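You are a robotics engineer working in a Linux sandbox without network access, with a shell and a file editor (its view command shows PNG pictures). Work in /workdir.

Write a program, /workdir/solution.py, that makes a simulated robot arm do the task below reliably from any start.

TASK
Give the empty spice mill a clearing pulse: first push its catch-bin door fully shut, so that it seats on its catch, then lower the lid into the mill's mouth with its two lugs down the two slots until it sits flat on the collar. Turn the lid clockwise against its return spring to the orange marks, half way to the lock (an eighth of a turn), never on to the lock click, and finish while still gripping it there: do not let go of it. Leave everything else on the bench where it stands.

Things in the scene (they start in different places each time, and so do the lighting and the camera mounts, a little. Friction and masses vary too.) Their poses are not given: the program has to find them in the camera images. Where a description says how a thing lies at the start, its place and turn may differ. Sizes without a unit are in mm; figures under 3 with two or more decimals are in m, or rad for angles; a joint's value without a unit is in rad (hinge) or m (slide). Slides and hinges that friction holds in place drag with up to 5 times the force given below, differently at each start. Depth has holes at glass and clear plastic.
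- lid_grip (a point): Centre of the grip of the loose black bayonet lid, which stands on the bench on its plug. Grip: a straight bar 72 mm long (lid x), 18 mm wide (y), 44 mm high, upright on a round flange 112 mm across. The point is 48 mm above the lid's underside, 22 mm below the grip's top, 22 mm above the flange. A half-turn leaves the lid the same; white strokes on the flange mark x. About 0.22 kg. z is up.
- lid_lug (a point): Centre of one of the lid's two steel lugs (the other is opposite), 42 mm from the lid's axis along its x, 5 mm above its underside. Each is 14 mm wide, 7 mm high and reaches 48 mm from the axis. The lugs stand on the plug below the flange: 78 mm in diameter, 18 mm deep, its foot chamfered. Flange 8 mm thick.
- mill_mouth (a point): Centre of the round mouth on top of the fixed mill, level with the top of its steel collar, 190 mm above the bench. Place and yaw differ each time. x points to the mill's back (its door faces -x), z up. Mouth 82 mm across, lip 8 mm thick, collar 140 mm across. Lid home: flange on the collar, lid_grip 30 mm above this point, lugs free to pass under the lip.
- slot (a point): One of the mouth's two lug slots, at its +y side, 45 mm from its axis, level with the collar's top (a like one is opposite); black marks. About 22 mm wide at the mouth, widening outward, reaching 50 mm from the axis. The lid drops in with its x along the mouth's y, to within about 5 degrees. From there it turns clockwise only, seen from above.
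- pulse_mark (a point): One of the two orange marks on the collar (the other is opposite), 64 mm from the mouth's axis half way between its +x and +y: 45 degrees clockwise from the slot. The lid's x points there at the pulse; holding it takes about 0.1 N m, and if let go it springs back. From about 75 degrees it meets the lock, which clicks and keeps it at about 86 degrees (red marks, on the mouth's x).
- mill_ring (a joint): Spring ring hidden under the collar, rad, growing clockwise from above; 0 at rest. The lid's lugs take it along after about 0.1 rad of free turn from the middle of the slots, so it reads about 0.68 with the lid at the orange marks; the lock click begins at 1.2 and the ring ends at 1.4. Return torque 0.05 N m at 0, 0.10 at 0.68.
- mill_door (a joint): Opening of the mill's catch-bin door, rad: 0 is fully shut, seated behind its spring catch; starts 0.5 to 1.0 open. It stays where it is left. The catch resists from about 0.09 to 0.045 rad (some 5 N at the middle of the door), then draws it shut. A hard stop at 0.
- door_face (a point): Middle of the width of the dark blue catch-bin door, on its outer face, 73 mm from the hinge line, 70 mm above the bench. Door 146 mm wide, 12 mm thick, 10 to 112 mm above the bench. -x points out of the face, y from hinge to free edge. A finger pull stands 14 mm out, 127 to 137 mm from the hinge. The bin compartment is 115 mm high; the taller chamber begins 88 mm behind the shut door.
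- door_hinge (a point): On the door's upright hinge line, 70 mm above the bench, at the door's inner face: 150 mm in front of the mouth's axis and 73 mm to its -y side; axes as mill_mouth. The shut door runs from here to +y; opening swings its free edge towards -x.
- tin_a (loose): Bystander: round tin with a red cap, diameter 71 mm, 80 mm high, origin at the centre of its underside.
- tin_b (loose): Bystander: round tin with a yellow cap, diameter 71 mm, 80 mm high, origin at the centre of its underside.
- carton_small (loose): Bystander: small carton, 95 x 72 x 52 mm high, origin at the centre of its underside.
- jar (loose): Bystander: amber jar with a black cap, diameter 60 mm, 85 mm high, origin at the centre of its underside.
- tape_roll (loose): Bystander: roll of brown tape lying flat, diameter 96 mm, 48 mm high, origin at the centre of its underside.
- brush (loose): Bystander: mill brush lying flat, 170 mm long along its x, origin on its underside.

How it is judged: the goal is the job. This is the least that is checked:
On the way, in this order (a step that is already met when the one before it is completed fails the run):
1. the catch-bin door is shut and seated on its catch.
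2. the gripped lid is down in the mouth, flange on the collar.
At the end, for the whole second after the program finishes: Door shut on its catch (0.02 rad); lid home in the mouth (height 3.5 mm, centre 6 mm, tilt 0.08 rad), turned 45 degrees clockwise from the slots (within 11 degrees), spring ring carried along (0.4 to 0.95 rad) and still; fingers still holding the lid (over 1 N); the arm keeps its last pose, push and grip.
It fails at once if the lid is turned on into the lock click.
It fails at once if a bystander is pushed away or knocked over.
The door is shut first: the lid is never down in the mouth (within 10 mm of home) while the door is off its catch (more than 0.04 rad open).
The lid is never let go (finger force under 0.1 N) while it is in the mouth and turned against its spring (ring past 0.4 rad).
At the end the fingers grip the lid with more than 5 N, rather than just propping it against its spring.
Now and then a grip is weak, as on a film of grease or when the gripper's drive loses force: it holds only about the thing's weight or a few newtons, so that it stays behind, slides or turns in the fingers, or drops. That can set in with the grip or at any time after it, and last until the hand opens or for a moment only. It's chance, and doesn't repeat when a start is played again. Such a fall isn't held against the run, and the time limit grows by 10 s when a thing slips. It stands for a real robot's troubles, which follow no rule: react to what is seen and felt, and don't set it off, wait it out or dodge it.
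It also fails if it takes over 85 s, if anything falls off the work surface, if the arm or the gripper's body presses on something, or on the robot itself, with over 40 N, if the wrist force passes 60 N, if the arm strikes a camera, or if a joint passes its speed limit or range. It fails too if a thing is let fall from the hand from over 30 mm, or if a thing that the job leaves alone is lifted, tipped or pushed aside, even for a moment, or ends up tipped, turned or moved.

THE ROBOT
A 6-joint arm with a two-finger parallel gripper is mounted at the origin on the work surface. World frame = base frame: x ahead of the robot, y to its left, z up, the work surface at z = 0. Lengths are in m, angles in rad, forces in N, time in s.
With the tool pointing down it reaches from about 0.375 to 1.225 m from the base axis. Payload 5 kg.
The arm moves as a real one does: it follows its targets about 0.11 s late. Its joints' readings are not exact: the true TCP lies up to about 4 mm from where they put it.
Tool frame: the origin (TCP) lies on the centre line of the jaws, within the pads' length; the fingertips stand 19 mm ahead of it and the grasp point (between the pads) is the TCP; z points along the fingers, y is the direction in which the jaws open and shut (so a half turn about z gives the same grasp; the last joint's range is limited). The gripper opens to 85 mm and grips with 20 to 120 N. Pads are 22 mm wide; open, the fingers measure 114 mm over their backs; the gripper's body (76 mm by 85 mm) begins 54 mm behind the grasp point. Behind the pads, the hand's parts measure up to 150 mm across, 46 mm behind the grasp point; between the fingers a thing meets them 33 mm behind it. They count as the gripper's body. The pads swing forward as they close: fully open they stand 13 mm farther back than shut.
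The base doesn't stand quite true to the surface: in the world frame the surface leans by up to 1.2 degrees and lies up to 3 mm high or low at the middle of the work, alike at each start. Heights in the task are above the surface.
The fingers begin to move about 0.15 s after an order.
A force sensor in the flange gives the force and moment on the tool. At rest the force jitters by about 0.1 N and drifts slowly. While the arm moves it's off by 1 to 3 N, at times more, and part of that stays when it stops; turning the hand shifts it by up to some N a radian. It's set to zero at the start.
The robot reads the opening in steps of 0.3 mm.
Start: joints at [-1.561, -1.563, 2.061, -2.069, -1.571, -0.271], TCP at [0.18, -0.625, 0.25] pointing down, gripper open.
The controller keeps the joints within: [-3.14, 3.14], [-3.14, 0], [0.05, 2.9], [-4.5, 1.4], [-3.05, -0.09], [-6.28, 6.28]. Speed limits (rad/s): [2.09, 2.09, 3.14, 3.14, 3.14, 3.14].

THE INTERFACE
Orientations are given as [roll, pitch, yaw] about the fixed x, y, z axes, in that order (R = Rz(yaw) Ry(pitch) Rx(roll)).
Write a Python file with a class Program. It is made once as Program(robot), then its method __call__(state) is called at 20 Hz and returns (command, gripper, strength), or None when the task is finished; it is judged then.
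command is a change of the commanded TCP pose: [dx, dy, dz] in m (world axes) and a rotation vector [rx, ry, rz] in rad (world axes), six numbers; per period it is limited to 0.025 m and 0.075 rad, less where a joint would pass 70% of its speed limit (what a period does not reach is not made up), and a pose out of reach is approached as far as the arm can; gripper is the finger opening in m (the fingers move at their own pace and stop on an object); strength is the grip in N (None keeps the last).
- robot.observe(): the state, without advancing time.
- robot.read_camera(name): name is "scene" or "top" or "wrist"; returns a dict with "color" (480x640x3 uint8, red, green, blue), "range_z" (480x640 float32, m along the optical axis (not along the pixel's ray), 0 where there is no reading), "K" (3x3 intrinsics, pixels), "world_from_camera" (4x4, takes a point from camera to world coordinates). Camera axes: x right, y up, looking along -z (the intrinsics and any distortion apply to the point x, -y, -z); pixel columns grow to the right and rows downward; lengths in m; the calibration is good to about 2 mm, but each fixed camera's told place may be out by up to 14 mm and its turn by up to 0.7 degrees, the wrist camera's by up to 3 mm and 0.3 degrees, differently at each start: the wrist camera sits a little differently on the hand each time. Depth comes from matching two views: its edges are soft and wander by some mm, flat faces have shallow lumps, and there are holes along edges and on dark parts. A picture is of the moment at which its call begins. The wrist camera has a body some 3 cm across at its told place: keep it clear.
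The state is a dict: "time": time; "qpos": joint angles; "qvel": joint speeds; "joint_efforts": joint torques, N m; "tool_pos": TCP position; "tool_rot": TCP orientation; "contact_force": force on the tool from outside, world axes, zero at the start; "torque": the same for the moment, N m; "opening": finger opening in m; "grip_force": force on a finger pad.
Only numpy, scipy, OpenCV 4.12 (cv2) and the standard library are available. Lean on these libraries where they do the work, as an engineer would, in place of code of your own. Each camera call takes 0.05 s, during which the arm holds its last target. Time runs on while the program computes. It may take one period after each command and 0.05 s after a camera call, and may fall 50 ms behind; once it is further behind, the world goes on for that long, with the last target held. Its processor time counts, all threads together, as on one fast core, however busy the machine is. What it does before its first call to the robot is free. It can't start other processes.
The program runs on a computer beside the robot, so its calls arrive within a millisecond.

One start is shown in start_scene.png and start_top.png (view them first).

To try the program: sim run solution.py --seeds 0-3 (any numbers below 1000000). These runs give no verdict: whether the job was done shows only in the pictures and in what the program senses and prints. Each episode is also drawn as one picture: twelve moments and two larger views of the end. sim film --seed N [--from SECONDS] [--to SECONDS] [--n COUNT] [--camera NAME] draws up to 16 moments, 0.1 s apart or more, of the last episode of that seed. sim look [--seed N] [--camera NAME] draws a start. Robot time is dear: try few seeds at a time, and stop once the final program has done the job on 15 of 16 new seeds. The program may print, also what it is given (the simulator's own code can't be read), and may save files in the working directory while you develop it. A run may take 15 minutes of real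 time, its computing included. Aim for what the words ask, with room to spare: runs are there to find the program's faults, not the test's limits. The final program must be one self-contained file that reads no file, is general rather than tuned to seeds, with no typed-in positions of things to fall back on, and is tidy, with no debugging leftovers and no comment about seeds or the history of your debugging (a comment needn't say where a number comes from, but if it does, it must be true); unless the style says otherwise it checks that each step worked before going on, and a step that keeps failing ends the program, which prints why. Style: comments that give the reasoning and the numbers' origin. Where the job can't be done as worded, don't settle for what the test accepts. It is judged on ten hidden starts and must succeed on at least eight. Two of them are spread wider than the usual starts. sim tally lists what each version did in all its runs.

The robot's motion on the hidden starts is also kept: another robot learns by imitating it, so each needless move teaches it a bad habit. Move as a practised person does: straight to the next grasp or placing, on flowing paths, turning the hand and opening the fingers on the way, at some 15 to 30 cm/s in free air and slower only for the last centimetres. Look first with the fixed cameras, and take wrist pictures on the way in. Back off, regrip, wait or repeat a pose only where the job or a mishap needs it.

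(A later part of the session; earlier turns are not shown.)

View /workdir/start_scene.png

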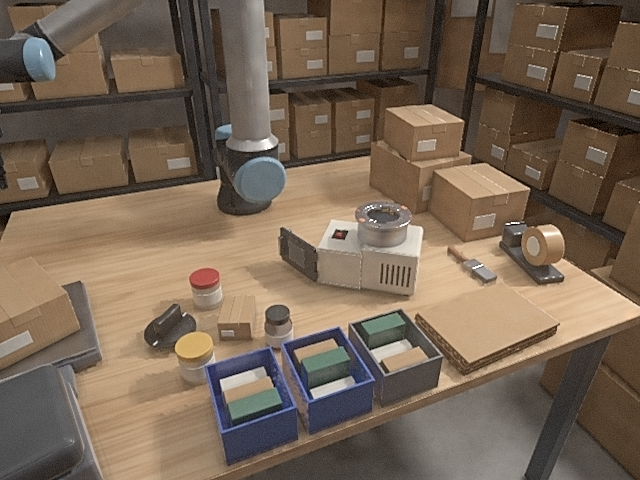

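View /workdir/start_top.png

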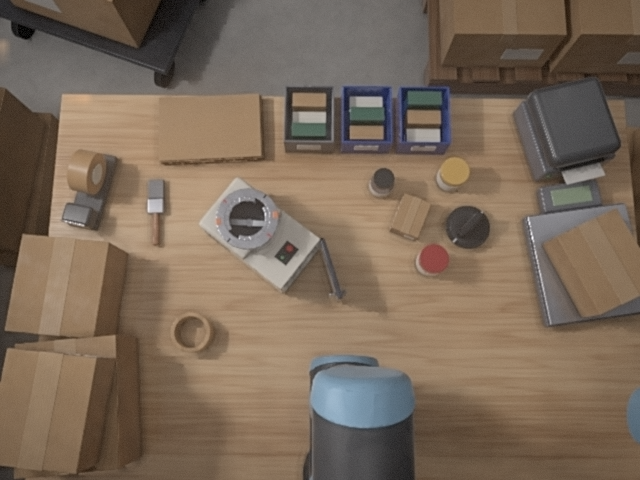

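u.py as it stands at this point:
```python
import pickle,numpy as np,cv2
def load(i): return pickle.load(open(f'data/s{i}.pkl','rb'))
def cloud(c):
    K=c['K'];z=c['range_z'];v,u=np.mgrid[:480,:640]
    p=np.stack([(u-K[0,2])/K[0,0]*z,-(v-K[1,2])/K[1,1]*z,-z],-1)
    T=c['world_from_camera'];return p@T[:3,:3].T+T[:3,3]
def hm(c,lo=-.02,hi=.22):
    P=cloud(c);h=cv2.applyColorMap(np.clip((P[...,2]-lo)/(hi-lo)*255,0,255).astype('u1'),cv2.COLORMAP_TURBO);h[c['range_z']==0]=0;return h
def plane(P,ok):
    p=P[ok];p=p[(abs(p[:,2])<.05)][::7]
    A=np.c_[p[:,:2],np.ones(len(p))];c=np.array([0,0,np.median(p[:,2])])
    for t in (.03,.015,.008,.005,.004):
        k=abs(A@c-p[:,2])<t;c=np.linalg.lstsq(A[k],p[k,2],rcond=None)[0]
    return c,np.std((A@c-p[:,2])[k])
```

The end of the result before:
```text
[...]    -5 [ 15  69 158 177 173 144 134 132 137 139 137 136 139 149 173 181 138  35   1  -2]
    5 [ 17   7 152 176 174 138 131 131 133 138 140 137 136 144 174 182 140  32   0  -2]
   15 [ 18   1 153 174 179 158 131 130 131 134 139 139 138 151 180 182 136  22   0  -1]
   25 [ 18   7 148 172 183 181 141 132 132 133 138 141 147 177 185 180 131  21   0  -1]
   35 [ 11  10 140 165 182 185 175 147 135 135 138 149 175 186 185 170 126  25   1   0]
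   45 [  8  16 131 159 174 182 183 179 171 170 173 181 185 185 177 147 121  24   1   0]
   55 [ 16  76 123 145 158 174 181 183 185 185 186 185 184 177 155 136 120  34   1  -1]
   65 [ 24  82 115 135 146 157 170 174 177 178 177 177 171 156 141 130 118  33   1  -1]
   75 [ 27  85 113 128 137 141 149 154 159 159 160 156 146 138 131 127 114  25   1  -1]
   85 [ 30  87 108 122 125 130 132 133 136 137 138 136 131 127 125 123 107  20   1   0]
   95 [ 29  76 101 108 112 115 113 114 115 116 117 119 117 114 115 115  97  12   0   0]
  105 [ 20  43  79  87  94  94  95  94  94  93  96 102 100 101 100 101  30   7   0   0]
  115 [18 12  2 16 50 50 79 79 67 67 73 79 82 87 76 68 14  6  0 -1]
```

```bash
cd /workdir; cat > v.py <<'E'
import cv2
import numpy as np
from scipy.spatial.transform import Rotation

COLLAR_Z=.190; FLANGE_Z=.026; FLANGE_R=.056
HINGE=np.array([-.150,-.073])
def unit(a): return np.array([np.cos(a),np.sin(a)])
def turn2(a): return np.array([[np.cos(a),-np.sin(a)],[np.sin(a),np.cos(a)]])
def apply(T,p): return p@T[:3,:3].T+T[:3,3]
def bench_frame(plane):
    T=np.eye(4);T[:3,:3]=Rotation.from_rotvec([plane[1],-plane[0],0]).as_matrix();T[2,3]=plane[2];return T
def fit_plane(p):
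    p=p[np.abs(p[:,2])<.05]
    A=np.c_[p[:,:2],np.ones(len(p))];c=np.array([0,0,np.median(p[:,2])])
    for t in (.03,.015,.008,.005,.004):
        k=np.abs(A@c-p[:,2])<t;c=np.linalg.lstsq(A[k],p[k,2],rcond=None)[0]
    return c
class View:
    def __init__(s,pic):
        s.rgb=pic['color'];s.depth=pic['range_z'];s.K=pic['K'];s.pose=np.array(pic['world_from_camera'])
    def points(s,step=1):
        z=s.depth[::step,::step];v,u=np.nonzero(z);z=z[v,u];K=s.K
        return apply(s.pose,np.c_[(u*step-K[0,2])/K[0,0]*z,(K[1,2]-v*step)/K[1,1]*z,-z])
    def project(s,p):
        c=apply(np.linalg.inv(s.pose),p);z=np.maximum(-c[...,2],1e-3)
        return (s.K[0,2]+s.K[0,0]*c[...,0]/z).astype('f4'),(s.K[1,2]-s.K[1,1]*c[...,1]/z).astype('f4'),z
    def sample(s,p):
        u,v,z=s.project(p)
        rgb=cv2.remap(s.rgb,u,v,cv2.INTER_LINEAR).astype('f4')
        d=cv2.remap(s.depth,u,v,cv2.INTER_NEAREST)
        h=np.where(d>0,s.pose[2,3]+(p[...,2]-s.pose[2,3])*d/z,np.nan)
        return rgb,h,(u>2)&(u<637)&(v>2)&(v<477)
CELL=.004; ORIGIN=np.array([.2,-.7]); SHAPE=(220,350)
def height_map(p):
    ij=np.round((p[:,:2]-ORIGIN)/CELL).astype(int);k=((ij>=0)&(ij<SHAPE)).all(1)
    H=np.full(SHAPE,np.nan,'f4');np.fmax.at(H,tuple(ij[k].T),p[k,2].astype('f4'));return H
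def ring(r0,r1):
    r=np.hypot(*np.mgrid[-26:27,-26:27])*CELL;k=((r>=r0)&(r<=r1)).astype('f4');return k/k.sum()
def peak(mask,kernel):
    s=cv2.filter2D(mask.astype('f4'),-1,kernel,borderType=cv2.BORDER_CONSTANT);ij=np.unravel_index(s.argmax(),s.shape);return ORIGIN+CELL*np.array(ij),s[ij]
def find_mill(p):
    H=height_map(p)
    c,score=peak(np.abs(H-COLLAR_Z)<.025,ring(.044,.068)-ring(0,.032)-ring(.080,.100))
    q=p[np.abs(p[:,2]-.115)<.010,:2]-c;r=np.hypot(*q.T);q=q[(r>.09)&(r<.17)]
    yaws=np.radians(np.arange(0,360,2.));n=[]
    for a in yaws:
        x,y=(q@turn2(a)).T;n.append(np.sum((x>-.15)&(x<-.08)&(np.abs(y)<.073)))
    yaw=yaws[np.argmax(n)]
    for _ in range(4):
        x,y=(q@turn2(yaw)).T;k=(x>-.135)&(x<-.09)&(np.abs(y)<.09);yaw+=np.arctan2(-y[k].mean(),-x[k].mean())
    return c,yaw,score
def polar(c,z,r,a):
    r=np.asarray(r)[:,None];return np.stack(np.broadcast_arrays(c[0]+r*np.cos(a),c[1]+r*np.sin(a),z),-1)
def orange_yaw(view,c,yaw):
    a=np.radians(np.arange(-15,15.1,.5));out=[]
    for side in (0,np.pi):
        rgb,_,_=view.sample(polar(c,COLLAR_Z,np.arange(.054,.0721,.001),yaw+np.pi/4+side+a))
        o=(rgb[...,0]-rgb[...,2]);P=polar(c,COLLAR_Z,np.arange(.054,.0721,.001),yaw+np.pi/4+side+a)
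        w=np.maximum(o-.6*o.max(),0);out.append(((P[...,:2]*w[...,None]).sum((0,1))/w.sum(),o.max()))
    d=out[0][0]-out[1][0]
    return (out[0][0]+out[1][0])/2,np.arctan2(d[1],d[0])-np.pi/4,np.hypot(*d),out[0][1],out[1][1]
def door_angle(p,c,yaw):
    q=(p[(p[:,2]>.085)&(p[:,2]<.125),:2]-c)@turn2(yaw)-HINGE
    q=q[(np.hypot(*q.T)<.15)&(q[:,0]<0)]
    A=np.arange(0,1.5,.01);n=[]
    for a in A:
        x,y=(q@turn2(a)).T;n.append(np.sum(np.exp(-((x+.006)/.007)**2)*((y>.05)&(y<.125))))
    return A[np.argmax(n)],max(n)
def find_lid(view):
    g=np.stack(np.broadcast_arrays(*(np.mgrid[:SHAPE[0],:SHAPE[1]]*CELL+ORIGIN[:,None,None]),FLANGE_Z),-1)
    rgb,h,_=view.sample(g);v=rgb.max(-1)
    dark=v<.55*np.median(v[np.abs(h)<.006])
    low=~((h<.010)|(h>.085))
    s=cv2.filter2D((dark&low).astype('f4'),-1,ring(0,.052))-cv2.filter2D(dark.astype('f4'),-1,ring(.062,.074))
    ij=np.unravel_index(s.argmax(),s.shape);c=ORIGIN+CELL*np.array(ij);best=s[ij]
    s[np.hypot(*(g[...,:2]-c).transpose(2,0,1))<.08]=0
    a=np.radians(np.arange(0,360,2.))
    rgb,_,_=view.sample(polar(c,FLANGE_Z,np.arange(.040,.052,.002),a));b=rgb.min(-1).mean(0);b=b[:90]+b[90:]
    p=view.points(1);p=p[(np.hypot(*(p[:,:2]-c).T)<.05)&(p[:,2]>.04)];w,V=np.linalg.eigh(np.cov(p[:,:2].T))
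    return c,a[b.argmax()],np.arctan2(V[1,1],V[0,1])%np.pi,best,s.max()
def levelled(pic):
    v=View(pic);p=v.points(4);pl=fit_plane(p[(p[:,0]>.3)&(p[:,0]<.9)&(np.abs(p[:,1])<.5)]);v.pose=np.linalg.inv(bench_frame(pl))@v.pose;return v,pl
if __name__=='__main__':
    from u import load
    import time
    np.set_printoptions(precision=4,suppress=True)
    for i in range(16):
        d=load(i);t=time.time();v,pl=levelled(d['top']);p=v.points();c,yaw,s=find_mill(p);o=orange_yaw(v,c,yaw);da=door_angle(p,o[0],o[1]);l=find_lid(v)
        print(i,c,'%.1f %.2f'%(np.degrees(yaw),s),o[0]-c,'%.1f %.4f %.0f %.0f'%(np.degrees(o[1]),*o[2:]),'door %.2f %.0f'%da,l[0],'%.0f %.0f %.2f %.2f'%(np.degrees(l[1]),np.degrees(l[2]),*l[3:]),'%.3f'%(time.time()-t))
E
python3 v.py
```

```text
0 [0.604 0.236] 43.5 0.88 [ 0.0003 -0.0036] 42.8 0.1286 65 66 door 0.94 2 [ 0.452 -0.132] 150 151 0.97 0.58 0.103
1 [0.576 0.308] 66.8 0.94 [-0.0004 -0.    ] 70.2 0.1288 66 63 door 0.00 10 [ 0.528 -0.1  ] 126 130 0.90 0.56 0.051
2 [0.58 0.24] 47.1 0.93 [ 0.0013 -0.0037] 45.6 0.1282 63 63 door 0.81 12 [ 0.616 -0.08 ] 34 30 0.98 0.33 0.048
3 [0.556 0.22 ] 60.9 0.91 [-0.0007 -0.0033] 59.7 0.1280 57 60 door 0.56 7 [ 0.676 -0.156] 134 137 0.98 0.69 0.047
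4 [0.612 0.256] 43.6 0.89 [-0.0022 -0.0036] 44.7 0.1289 61 62 door 0.78 22 [ 0.548 -0.268] 162 158 0.97 0.54 0.052
5 [0.608 0.276] 50.3 0.90 [-0.0026 -0.0043] 50.5 0.1275 61 67 door 0.53 9 [ 0.5   -0.268] 36 39 0.98 0.37 0.048
6 [0.584 0.236] 53.5 0.91 [-0.0016 -0.0046] 54.1 0.1278 67 66 door 0.98 47 [ 0.476 -0.256] 84 79 0.96 0.59 0.047
7 [0.596 0.284] 49.7 0.91 [-0.0009 -0.0037] 49.8 0.1282 60 64 door 0.67 46 [ 0.62  -0.108] 132 130 0.97 0.59 0.046
8 [0.576 0.284] 65.4 0.92 [-0.0014 -0.0043] 65.2 0.1288 59 57 door 0.92 79 [ 0.544 -0.232] 10 23 0.98 0.72 0.046
9 [0.632 0.24 ] 61.1 0.91 [-0.0039 -0.0025] 65.0 0.1294 69 75 door 0.88 77 [ 0.464 -0.104] 40 60 0.95 0.45 0.047
10 [0.62  0.232] 45.4 0.92 [-0.0037 -0.0017] 46.7 0.1297 58 52 door 0.79 1 [ 0.62  -0.176] 34 37 0.96 0.54 0.046
11 [0.544 0.252] 42.7 0.91 [-0.0022 -0.0022] 43.9 0.1292 67 73 door 0.59 24 [ 0.356 -0.256] 32 44 0.98 0.44 0.047
12 [0.576 0.296] 46.5 0.91 [-0.0035  0.0006] 47.6 0.1295 68 68 door 0.64 9 [ 0.544 -0.128] 74 82 0.95 0.40 0.046
13 [0.628 0.292] 49.3 0.92 [-0.0011 -0.0039] 50.4 0.1292 52 58 door 0.59 29 [ 0.536 -0.156] 178 2 0.95 0.44 0.046
14 [0.604 0.256] 67.8 0.88 [-0.001  -0.0044] 68.1 0.1283 63 65 door 0.82 77 [ 0.532 -0.076] 76 81 0.78 0.28 0.046
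15 [0.6   0.284] 42.3 0.94 [-0.0022 -0.0002] 44.2 0.1298 59 61 door 0.79 10 [ 0.624 -0.18 ] 154 161 0.87 0.43 0.046
```

```bash
cd /workdir; python3 - <<'E'
s=open('v.py').read().split("if __name__")[0]
s=s.replace("def find_lid(",'''def door_coarse(view,c,yaw):
    A=np.arange(0,1.5,.01)
    y,z=[g.ravel() for g in np.meshgrid(np.linspace(.04,.125,12),np.linspace(.03,.112,8))]
    h=c+turn2(yaw)@HINGE;a=(A+yaw)[:,None]
    P=np.stack(np.broadcast_arrays(h[0]-.006*np.cos(a)-y*np.sin(a),h[1]-.006*np.sin(a)+y*np.cos(a),z),-1)
    rgb,_,_=view.sample(P)
    sc=((rgb[...,2]>.9*rgb[...,0])&(rgb.max(-1)<120)).mean(1)
    k=sc>.9*sc.max()
    return A[k].mean(),sc.max()
def find_lid(''')
open('v2.py','w').write(s)
open('x1.py','w').write(s+'''
import pickle,time
DT=.05
def wrap(a,p=2*np.pi): return (a+p/2)%p-p/2
class Program:
    def __init__(s,robot): s.robot=robot;s.g=s.run();s.log=[];s.pics=[];s.tag=''
    def __call__(s,st):
        s.st=st
        s.log.append((s.tag,st,getattr(s,'q',np.zeros(4)).copy()))
        try: next(s.g)
        except StopIteration:
            f='data/run_%d.pkl'%time.time_ns();pickle.dump(dict(log=s.log,pics=s.pics,B=s.B,est=s.est),open(f,'wb'));print(f);return None
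        p=apply(s.B,s.q[:3]);R=Rotation.from_matrix(s.B[:3,:3])*Rotation.from_euler('xyz',[np.pi,0,s.q[3]])
        dp=p-s.p;dr=(R*s.R.inv()).as_rotvec()
        dp*=min(1,.024/(np.linalg.norm(dp)+1e-9));dr*=min(1,.07/(np.linalg.norm(dr)+1e-9))
        s.p=s.p+dp;s.R=Rotation.from_rotvec(dr)*s.R
        return np.r_[dp,dr],s.open,s.strength
    def look(s,n='wrist'):
        st=s.robot.observe();pic=s.robot.read_camera(n);s.pics.append((s.tag,n,pic,st));v=View(pic);v.pose=np.linalg.inv(s.B)@v.pose;return v
    def glide(s,goal,T,vel=np.zeros(4),every=0):
        n=int(np.ceil(T/DT))
        for k in range(n,0,-1):
            T=k*DT;d=goal-s.q
            a=(3*d/T-2*s.v-vel)/T;b=(s.v+vel-2*d/T)/T**2
            s.q=s.q+s.v*DT+a*DT**2+b*DT**3;s.v=s.v+2*a*DT+3*b*DT**2
            if every and k%every==1: s.look()
            yield
    def wait(s,T):
        s.v=np.zeros(4)
        for _ in range(int(T/DT)): yield
    def run(s):
        s.p=s.st['tool_pos'].copy();s.R=Rotation.from_euler('xyz',s.st['tool_rot']);s.open=0.;s.strength=40
        top,pl=levelled(s.robot.read_camera('top'));w=View(s.robot.read_camera('wrist'));pw=fit_plane(w.points(4))
        s.B=bench_frame(np.r_[(pl[:2]+2*pw[:2])/3,0]);s.B[2,3]=-s.B[2,:2]@[0,0]+pw@[.2,-.65,1]-((pl[:2]+2*pw[:2])/3)@[.2,-.65]
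        s.q=np.r_[apply(np.linalg.inv(s.B),s.p),s.st['tool_rot'][2]];s.v=np.zeros(4)
        p=top.points();c,yaw,_=find_mill(p);c,yaw=orange_yaw(top,c,yaw)[:2];da,sc=door_coarse(top,c,yaw);lid=find_lid(top)
        s.est=dict(c=c,yaw=yaw,da=da,lid=lid,top=top.__dict__);print(c,yaw,da,sc,lid)
        def fing(a,off): return c+turn2(yaw)@(HINGE+turn2(a)@[-.012-off,.09])
        pre=fing(da,.04);d=pre-s.q[:2];d/=np.linalg.norm(d)
        s.tag='in'
        yield from s.glide(np.r_[pre-.08*d,.22,yaw-.15],2.8,np.r_[.15*d,-.08,.4])
        s.look()
        yield from s.glide(np.r_[pre,.17,yaw],.8,every=4)
        yield from s.wait(.3);s.look()
        s.tag='tolid';s.open=.05
        ly=lid[1]+np.pi*np.round((yaw+1-lid[1])/np.pi)
        yield from s.glide(np.r_[lid[0],.15,ly],1.5,every=6)
        yield from s.wait(.3);s.look()
        s.tag='tomill'
        yield from s.glide(np.r_[lid[0],.25,ly],.8)
        y2=yaw+np.pi/2
        yield from s.glide(np.r_[c,.27,y2],2.2,every=5)
        yield from s.wait(.3);s.look()
''')
E
cat > go.sh <<'E'
#!/bin/bash
sim run $1 --seeds $2 > log; cat log
python3 - <<'P'
import re,os
for b in re.split(r'(?m)^seed ',open('log').read())[1:]:
    m=re.search(r'data/run_\d+.pkl',b)
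    if m: os.rename(m.group(0),'data/r%s.pkl'%b.split(':')[0])
P
E
chmod +x go.sh; ./go.sh x1.py 14; python3 - <<'E'
import pickle,cv2,numpy as np
r=pickle.load(open('data/r14.pkl','rb'));ims=[cv2.resize(p[2]['color'],None,fx=.6,fy=.6,interpolation=cv2.INTER_AREA) for p in r['pics']]
while len(ims)%4: ims.append(ims[0]*0)
cv2.imwrite('pics/a.png',np.vstack([np.hstack(ims[i:i+4]) for i in range(0,len(ims),4)])[...,::-1])
E
```

View /workdir/pics/a.png

```text
seed 14: ran (11.4 s, 0.05 s of it while the program computed)
  peaks (forces smoothed over 0.04 s; joint_speed as a share of its limit): {'wrist_N': 1.95, 'joint_speed': 0.3}
  printed:
    [0.60301689 0.25159707] 1.187793312741629 0.8300000000000001 1.0 (array([ 0.532, -0.076]), np.float64(1.3264502315156905), np.float64(1.4156602026335008), np.float32(0.77887535), np.float32(0.27926108))
    data/run_1799223877902509366.pkl
seed 14 drawn, picture: /workdir/pics/film_19_14.png
1 run
```

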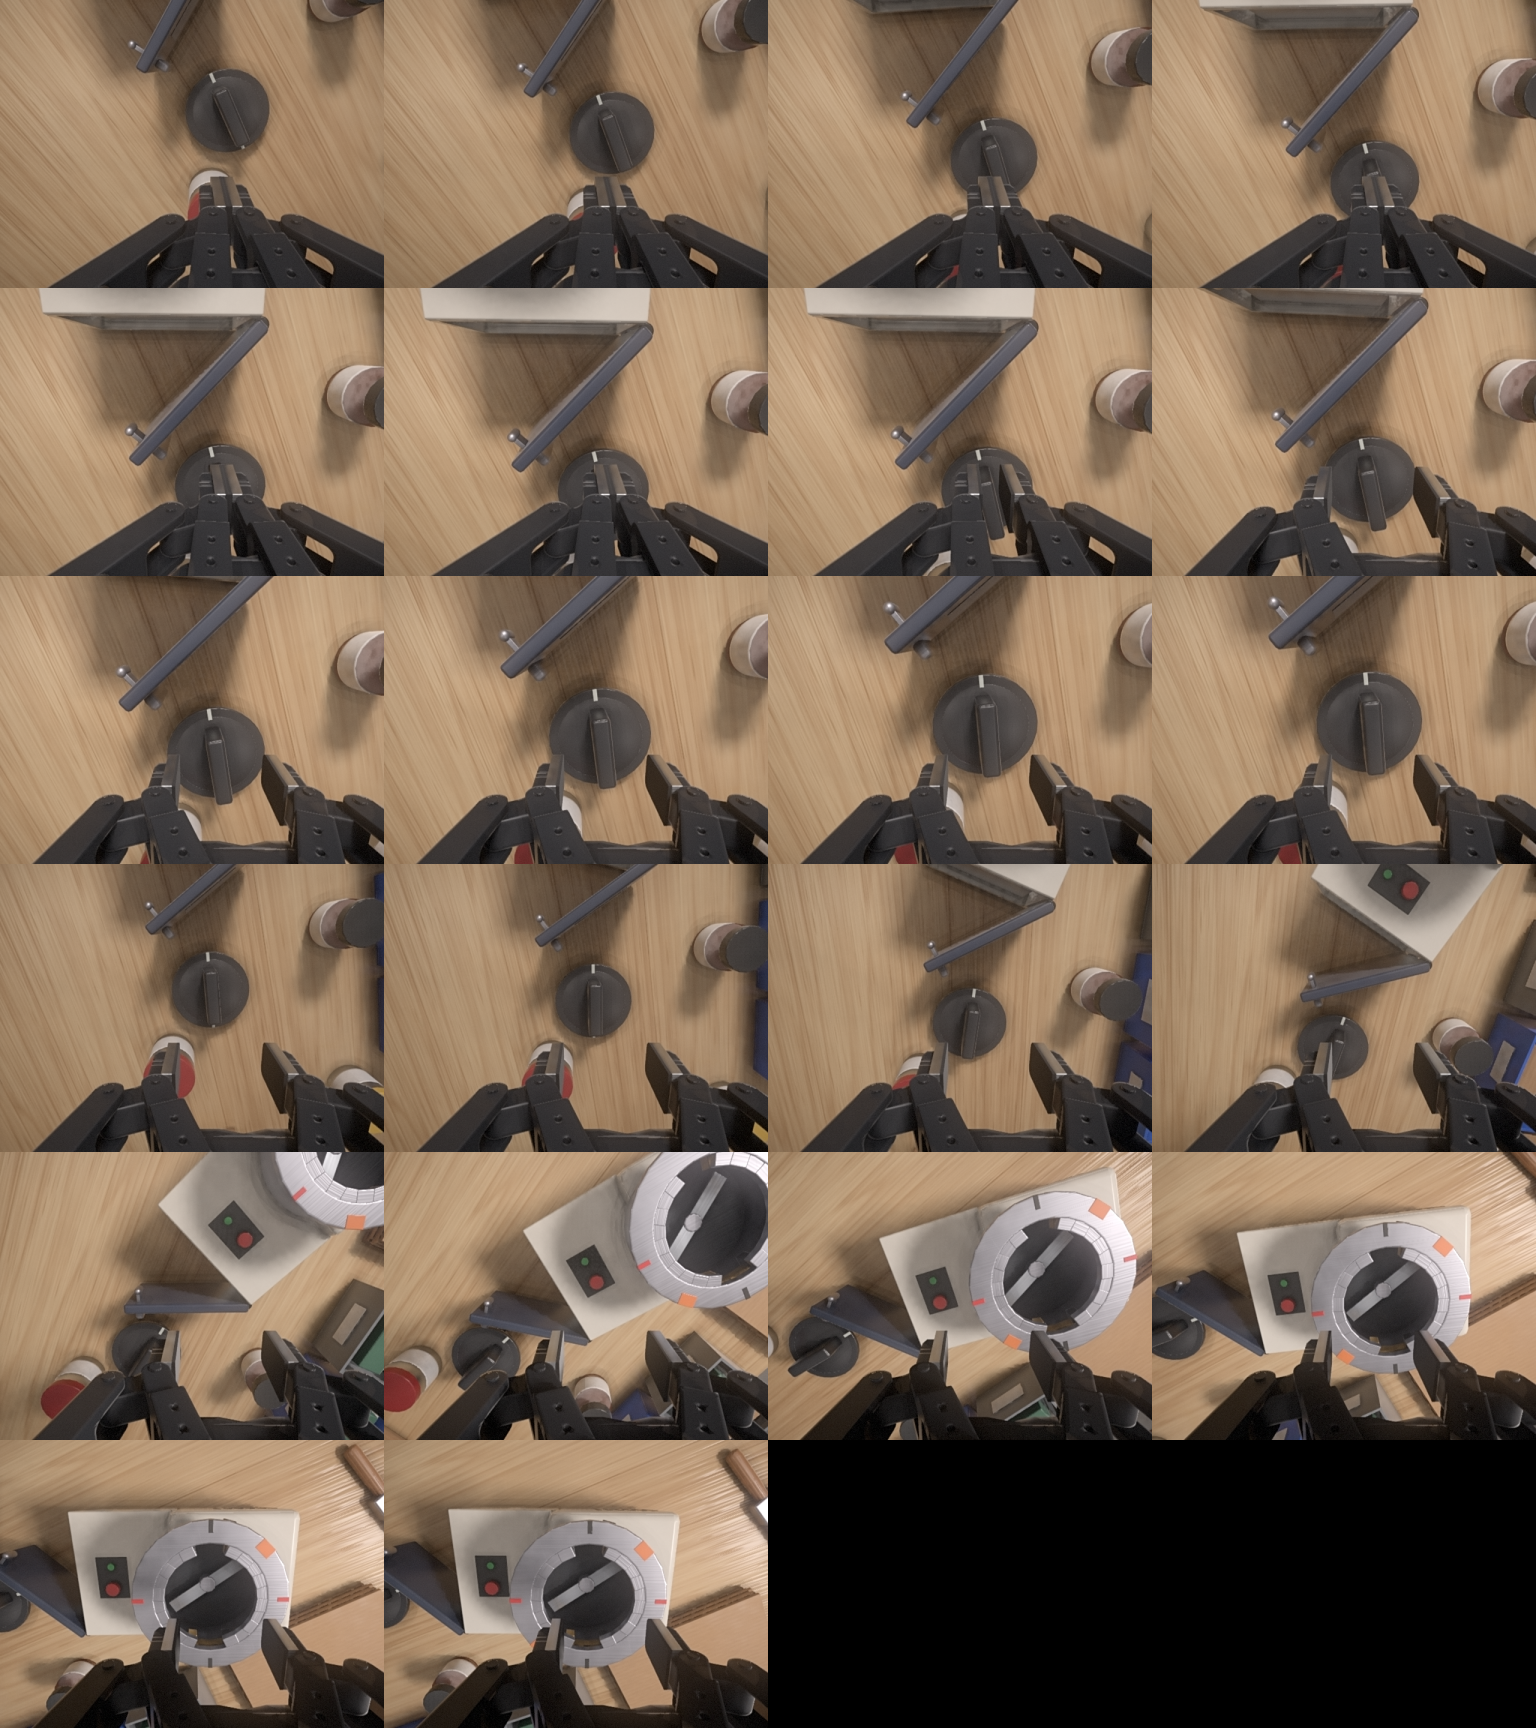

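```bash
cd /workdir; cat > a1.py <<'E'
from v2 import *
import pickle
np.set_printoptions(precision=4,suppress=True,linewidth=150)
r=pickle.load(open('data/r14.pkl','rb'));e=r['est'];Bi=np.linalg.inv(r['B'])
V=[]
for t,n,p,st in r['pics']:
    v=View(p);T=np.eye(4);T[:3,:3]=Rotation.from_euler('xyz',st['tool_rot']).as_matrix();T[:3,3]=st['tool_pos'];m=np.linalg.inv(T)@v.pose
    v.pose=Bi@v.pose;V.append(v);P=v.points(4);pl=fit_plane(P[P[:,2]<.015])
    print(t,'%.2f'%st['time'],m[:3,3],pl[:2],(pl@np.r_[st['tool_pos'][:2],1]).round(4),st['tool_pos'],st['contact_force'].round(1))
def ortho(v,c,yaw,z,R=.085,px=.00035):
    g=np.mgrid[-R:R:px,-R:R:px];xy=np.stack([-g[0],-g[1]],-1)@turn2(yaw).T+c
    rgb,h,_=v.sample(np.dstack([xy,np.full(xy.shape[:2],z)]));hh=cv2.applyColorMap(np.clip(np.nan_to_num((h-z)/.02+.5)*255,0,255).astype('u1'),cv2.COLORMAP_TURBO)
    return np.vstack([rgb[...,::-1].astype('u1'),hh])
cv2.imwrite('pics/a.png',np.vstack([np.hstack([ortho(V[i],e['c'],e['yaw'],.19) for i in (17,18,21)]),np.hstack([ortho(V[i],e['lid'][0],e['lid'][1],.026) for i in (0,9,11)])]))
for t,st,q in r['log'][::8]: print(t,'%.2f'%st['time'],apply(Bi,st['tool_pos'])-q[:3],st['opening'],st['grip_force'],st['contact_force'].round(1),st['torque'].round(2))
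E
python3 a1.py
```

View /workdir/pics/a.png

```text
in 2.95 [ 0.0723 -0.0145 -0.1239] [-0.0093  0.0065] -0.0033 [ 0.5033 -0.0888  0.2282] [-0.6  1.6 -0. ]
in 3.15 [ 0.0723 -0.0145 -0.1238] [-0.0099  0.0061] -0.0034 [ 0.5165 -0.0668  0.2167] [1.9 1.5 0.5]
in 3.40 [ 0.0723 -0.0145 -0.1238] [-0.0104  0.006 ] -0.0036 [ 0.5312 -0.0424  0.2008] [ 1.7  2.1 -0.2]
in 3.65 [ 0.0723 -0.0145 -0.1239] [-0.0108  0.0056] -0.0037 [ 0.5437 -0.0215  0.1859] [-0.   1.8 -1.6]
in 3.90 [ 0.0723 -0.0145 -0.1239] [-0.0109  0.0052] -0.0037 [ 0.5518 -0.0079  0.1756] [1.4 2.  0.1]
in 4.25 [ 0.0723 -0.0145 -0.1238] [-0.011   0.0052] -0.0037 [ 0.5542 -0.004   0.1725] [1.3 0.9 0.2]
tolid 4.55 [ 0.0723 -0.0145 -0.1238] [-0.0109  0.0052] -0.0037 [ 0.5535 -0.0063  0.1719] [1.4 1.7 0.1]
tolid 4.90 [ 0.0723 -0.0145 -0.1238] [-0.0108  0.0055] -0.0036 [ 0.5491 -0.0201  0.1679] [0.7 2.  0.2]
tolid 5.25 [ 0.0723 -0.0145 -0.1238] [-0.0107  0.0053] -0.0035 [ 0.5424 -0.0412  0.1618] [1.8 1.6 0.1]
tolid 5.60 [ 0.0723 -0.0145 -0.1238] [-0.0106  0.0055] -0.0035 [ 0.5357 -0.0623  0.1556] [ 2.   1.1 -0.8]
tolid 5.95 [ 0.0723 -0.0145 -0.1238] [-0.0105  0.0056] -0.0034 [ 0.5312 -0.0764  0.1515] [0.5 1.2 0.1]
tolid 6.30 [ 0.0723 -0.0145 -0.1239] [-0.0105  0.0057] -0.0034 [ 0.5304 -0.0789  0.1508] [1.  1.5 0.3]
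tomill 7.30 [ 0.0723 -0.0145 -0.1239] [-0.0103  0.0058] -0.0033 [ 0.5298 -0.0799  0.2506] [ 0.8  0.3 -0.1]
tomill 7.60 [ 0.0723 -0.0145 -0.1238] [-0.0107  0.0055] -0.0034 [ 0.5331 -0.0641  0.2522] [-0.1  0.9 -0.7]
tomill 7.90 [ 0.0723 -0.0145 -0.1239] [-0.0114  0.0048] -0.0035 [ 0.5405 -0.03    0.255 ] [0.1 0.1 0.7]
tomill 8.20 [ 0.0723 -0.0145 -0.1238] [-0.0125  0.0037] -0.0037 [0.5507 0.0169 0.2589] [ 1.2  2.1 -0.3]
tomill 8.50 [ 0.0723 -0.0145 -0.1238] [-0.0132  0.0025] -0.004 [0.5624 0.0707 0.2634] [1.6 0.6 0.8]
tomill 8.80 [ 0.0723 -0.0145 -0.1238] [-0.0138  0.0011] -0.0042 [0.5743 0.1258 0.268 ] [2.  0.9 1.1]
tomill 9.10 [ 0.0723 -0.0145 -0.1238] [-0.014  -0.0003] -0.0044 [0.5852 0.1765 0.2722] [-0.5  1.9 -1.9]
tomill 9.40 [ 0.0723 -0.0145 -0.1238] [-0.014  -0.0013] -0.0046 [0.5939 0.2168 0.2755] [-0.9  0.8 -1.2]
tomill 9.70 [ 0.0723 -0.0145 -0.1239] [-0.0142 -0.0018] -0.0045 [0.599  0.2411 0.2775] [ 0.3  1.6 -0.1]
tomill 10.05 [ 0.0723 -0.0145 -0.1238] [-0.0139 -0.0019] -0.0046 [0.6001 0.2463 0.2779] [-0.1  1.2 -0.4]
 0.00 [ 0.1828 -0.6196  0.2637] 0.085408 0.0 [0. 0. 0.] [0. 0. 0.]
in 0.55 [-0.0061 -0.0101 -0.0006] 0.05168 0.0 [ 0.5 -0.2 -1.3] [-0.11  0.07 -0.  ]
in 0.95 [-0.0116 -0.0194 -0.0007] 0.0 0.0 [-0.   0.7  0.2] [-0.08  0.05 -0.01]
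in 1.35 [-0.015  -0.0254 -0.0002] 0.0 0.0 [-1.2 -0.2 -0.5] [-0.06  0.04 -0.  ]
in 1.75 [-0.0164 -0.0279  0.0009] 0.0 0.0 [ 0.6 -0.1 -1.3] [-0.05  0.03 -0.01]
in 2.15 [-0.0159 -0.0272  0.0025] 0.0 0.0 [ 0.5  0.9 -0.3] [-0.03  0.04 -0.01]
in 2.55 [-0.0134 -0.0229  0.0049] 0.0 0.0 [ 2.2  1.5 -0.2] [-0.01  0.02 -0.01]
in 2.95 [-0.0089 -0.0152  0.0078] 0.0 0.0 [-0.6  1.6 -0. ] [ 0.    0.03 -0.01]
in 3.50 [-0.0046 -0.0076  0.0056] 0.0 0.0 [1.8 0.3 0.4] [-0.05  0.07 -0.01]
in 4.00 [-0.0008 -0.0011  0.0009] 0.0 0.0 [1.2 1.4 0. ] [-0.01  0.04 -0.02]
tolid 4.45 [0.0005 0.0016 0.0004] 0.0 0.0 [1.1 1.6 0.3] [-0.01  0.04 -0.03]
tolid 4.90 [0.0022 0.0068 0.0018] 0.050048 0.0 [0.7 2.  0.2] [-0.03  0.04 -0.03]
tolid 5.40 [0.0021 0.0065 0.0017] 0.050048 0.0 [ 1.2  1.2 -0.4] [-0.01  0.03 -0.02]
tolid 5.85 [0.0012 0.0038 0.001 ] 0.050048 0.0 [ 0.8  1.2 -0.1] [-0.07  0.04 -0.03]
tolid 6.30 [-0.  0. -0.] 0.050048 0.0 [1.  1.5 0.3] [-0.06  0.05 -0.03]
tomill 6.75 [-0.      0.     -0.0187] 0.050048 0.0 [ 1.1  2.7 -1.2] [-0.05  0.04 -0.04]
tomill 7.15 [ 0.0003 -0.0001 -0.0057] 0.050048 0.0 [2.1 0.9 0.7] [-0.04  0.04 -0.02]
tomill 7.60 [-0.0025 -0.0117 -0.0007] 0.050048 0.0 [-0.1  0.9 -0.7] [-0.12  0.05 -0.01]
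tomill 8.10 [-0.0041 -0.0195 -0.0012] 0.050048 0.0 [ 1.4  0.4 -0.7] [-0.15  0.07 -0.01]
tomill 8.60 [-0.0034 -0.0163 -0.0009] 0.050048 0.0 [ 0.1  0.1 -0.2] [-0.12  0.05 -0.01]
tomill 9.05 [-0.004  -0.0192 -0.0012] 0.050048 0.0 [-1.8  2.5 -1.3] [-0.06  0.04 -0.01]
tomill 9.55 [-0.0018 -0.0082 -0.0005] 0.050048 0.0 [0.2 1.  0.1] [-0.07  0.05 -0.  ]
tomill 10.00 [-0. -0. -0.] 0.050048 0.0 [-0.1  1.2 -0.1] [-0.05  0.04 -0.01]
```

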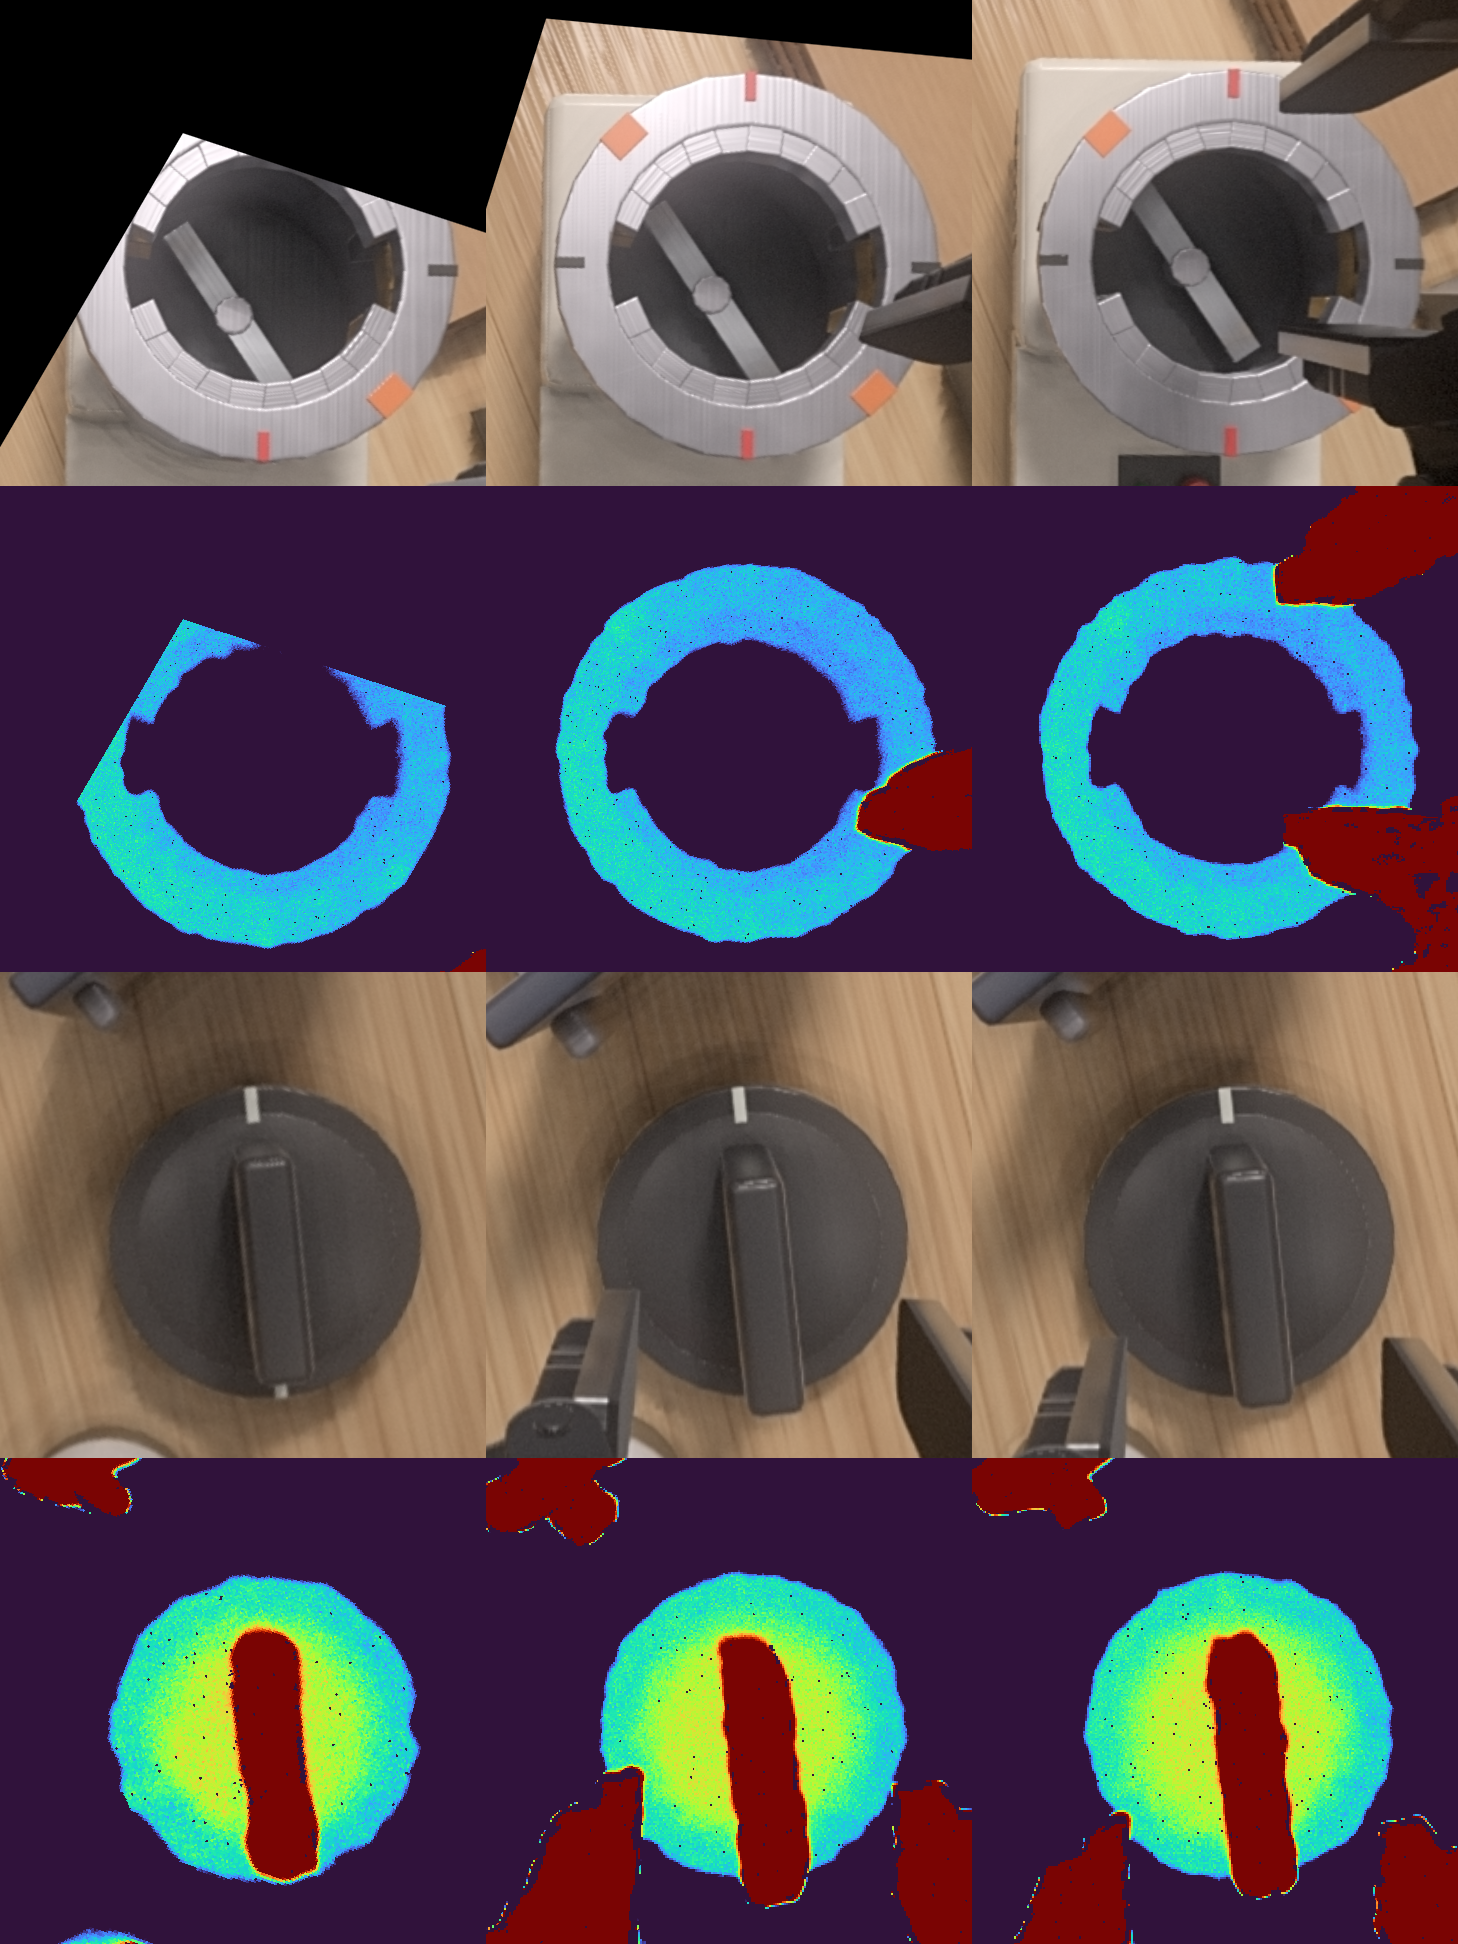

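```bash
cd /workdir; cat > a2.py <<'E'
from v2 import *
import pickle
np.set_printoptions(precision=1,suppress=True,linewidth=170)
r=pickle.load(open('data/r14.pkl','rb'));e=r['est'];Bi=np.linalg.inv(r['B'])
V=[]
for t,n,p,st in r['pics']:
    v=View(p);v.pose=Bi@v.pose;P=v.points(4);pl=fit_plane(P[P[:,2]<.015]);v.pose=np.linalg.inv(bench_frame(pl))@v.pose;V.append(v)
for i in (0,11,12):
    P=V[i].points();c=e['lid'][0].copy()
    for _ in range(4):
        k=(np.hypot(*(P[:,:2]-c).T)<.062)&(P[:,2]>.06)&(P[:,2]<.08);q=P[k,:2];w,U=np.linalg.eigh(np.cov(q.T));l=q@U;lo,hi=np.percentile(l,[.5,99.5],axis=0);c=U@((lo+hi)/2)
    print(c*1e3,(hi-lo)*1e3,np.median(P[k,2])*1e3)
    l=(P[:,:2]-c)@U;rr=np.hypot(*l.T);k=(abs(l[:,0])>.013)&(P[:,2]<.04)
    print(np.array([np.median(P[k&(abs(rr-a)<.0015),2]) for a in np.arange(.015,.060,.003)])*1e3)
def ortho(v,c,yaw,z,R=.085,px=.00035):
    g=np.mgrid[-R:R:px,-R:R:px];xy=np.stack([-g[0],-g[1]],-1)@turn2(yaw).T+c
    rgb,h,_=v.sample(np.dstack([xy,np.full(xy.shape[:2],z)]));hh=cv2.applyColorMap(np.clip(np.nan_to_num((h-z)/.04+.5)*255,0,255).astype('u1'),cv2.COLORMAP_TURBO)
    o=np.vstack([rgb[...,::-1].astype('u1'),hh]);return o
h=e['c']+turn2(e['yaw'])@[-.15,0]
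cv2.imwrite('pics/a.png',np.hstack([ortho(V[i],h,e['yaw'],.114,.125,.0005) for i in (0,4,16)]))
for i in (17,18,19,21):
    P=V[i].points();rr=np.hypot(*(P[:,:2]-e['c']).T);print(np.median(P[(rr<.065)&(abs(P[:,2]-.19)<.01),2]))
E
python3 a2.py
```

View /workdir/pics/a.png

```text
[536.8 -88.4] [17.4 70.2] 69.55774006462129
[30.8 30.7 30.6 30.4 30.2 30.  29.4 28.6 27.7 27.  26.3 26.1 25.9 24.  11.5]
[545.6 -90.9] [32.8 74.6] 69.56934230225757
[30.7 30.8 30.4 30.2 29.8 29.4 29.  28.6 27.9 27.2 26.8 26.6 26.1 25.5 24.9]
[537.2 -87.8] [17.6 71.1] 69.26306688163535
[30.7 30.6 30.7 30.6 30.4 29.9 29.3 28.5 27.8 26.9 26.3 26.  25.9 23.6  8.8]
0.1894133387639859
0.18965645676692483
0.18973649620786465
0.18974181448710428
```

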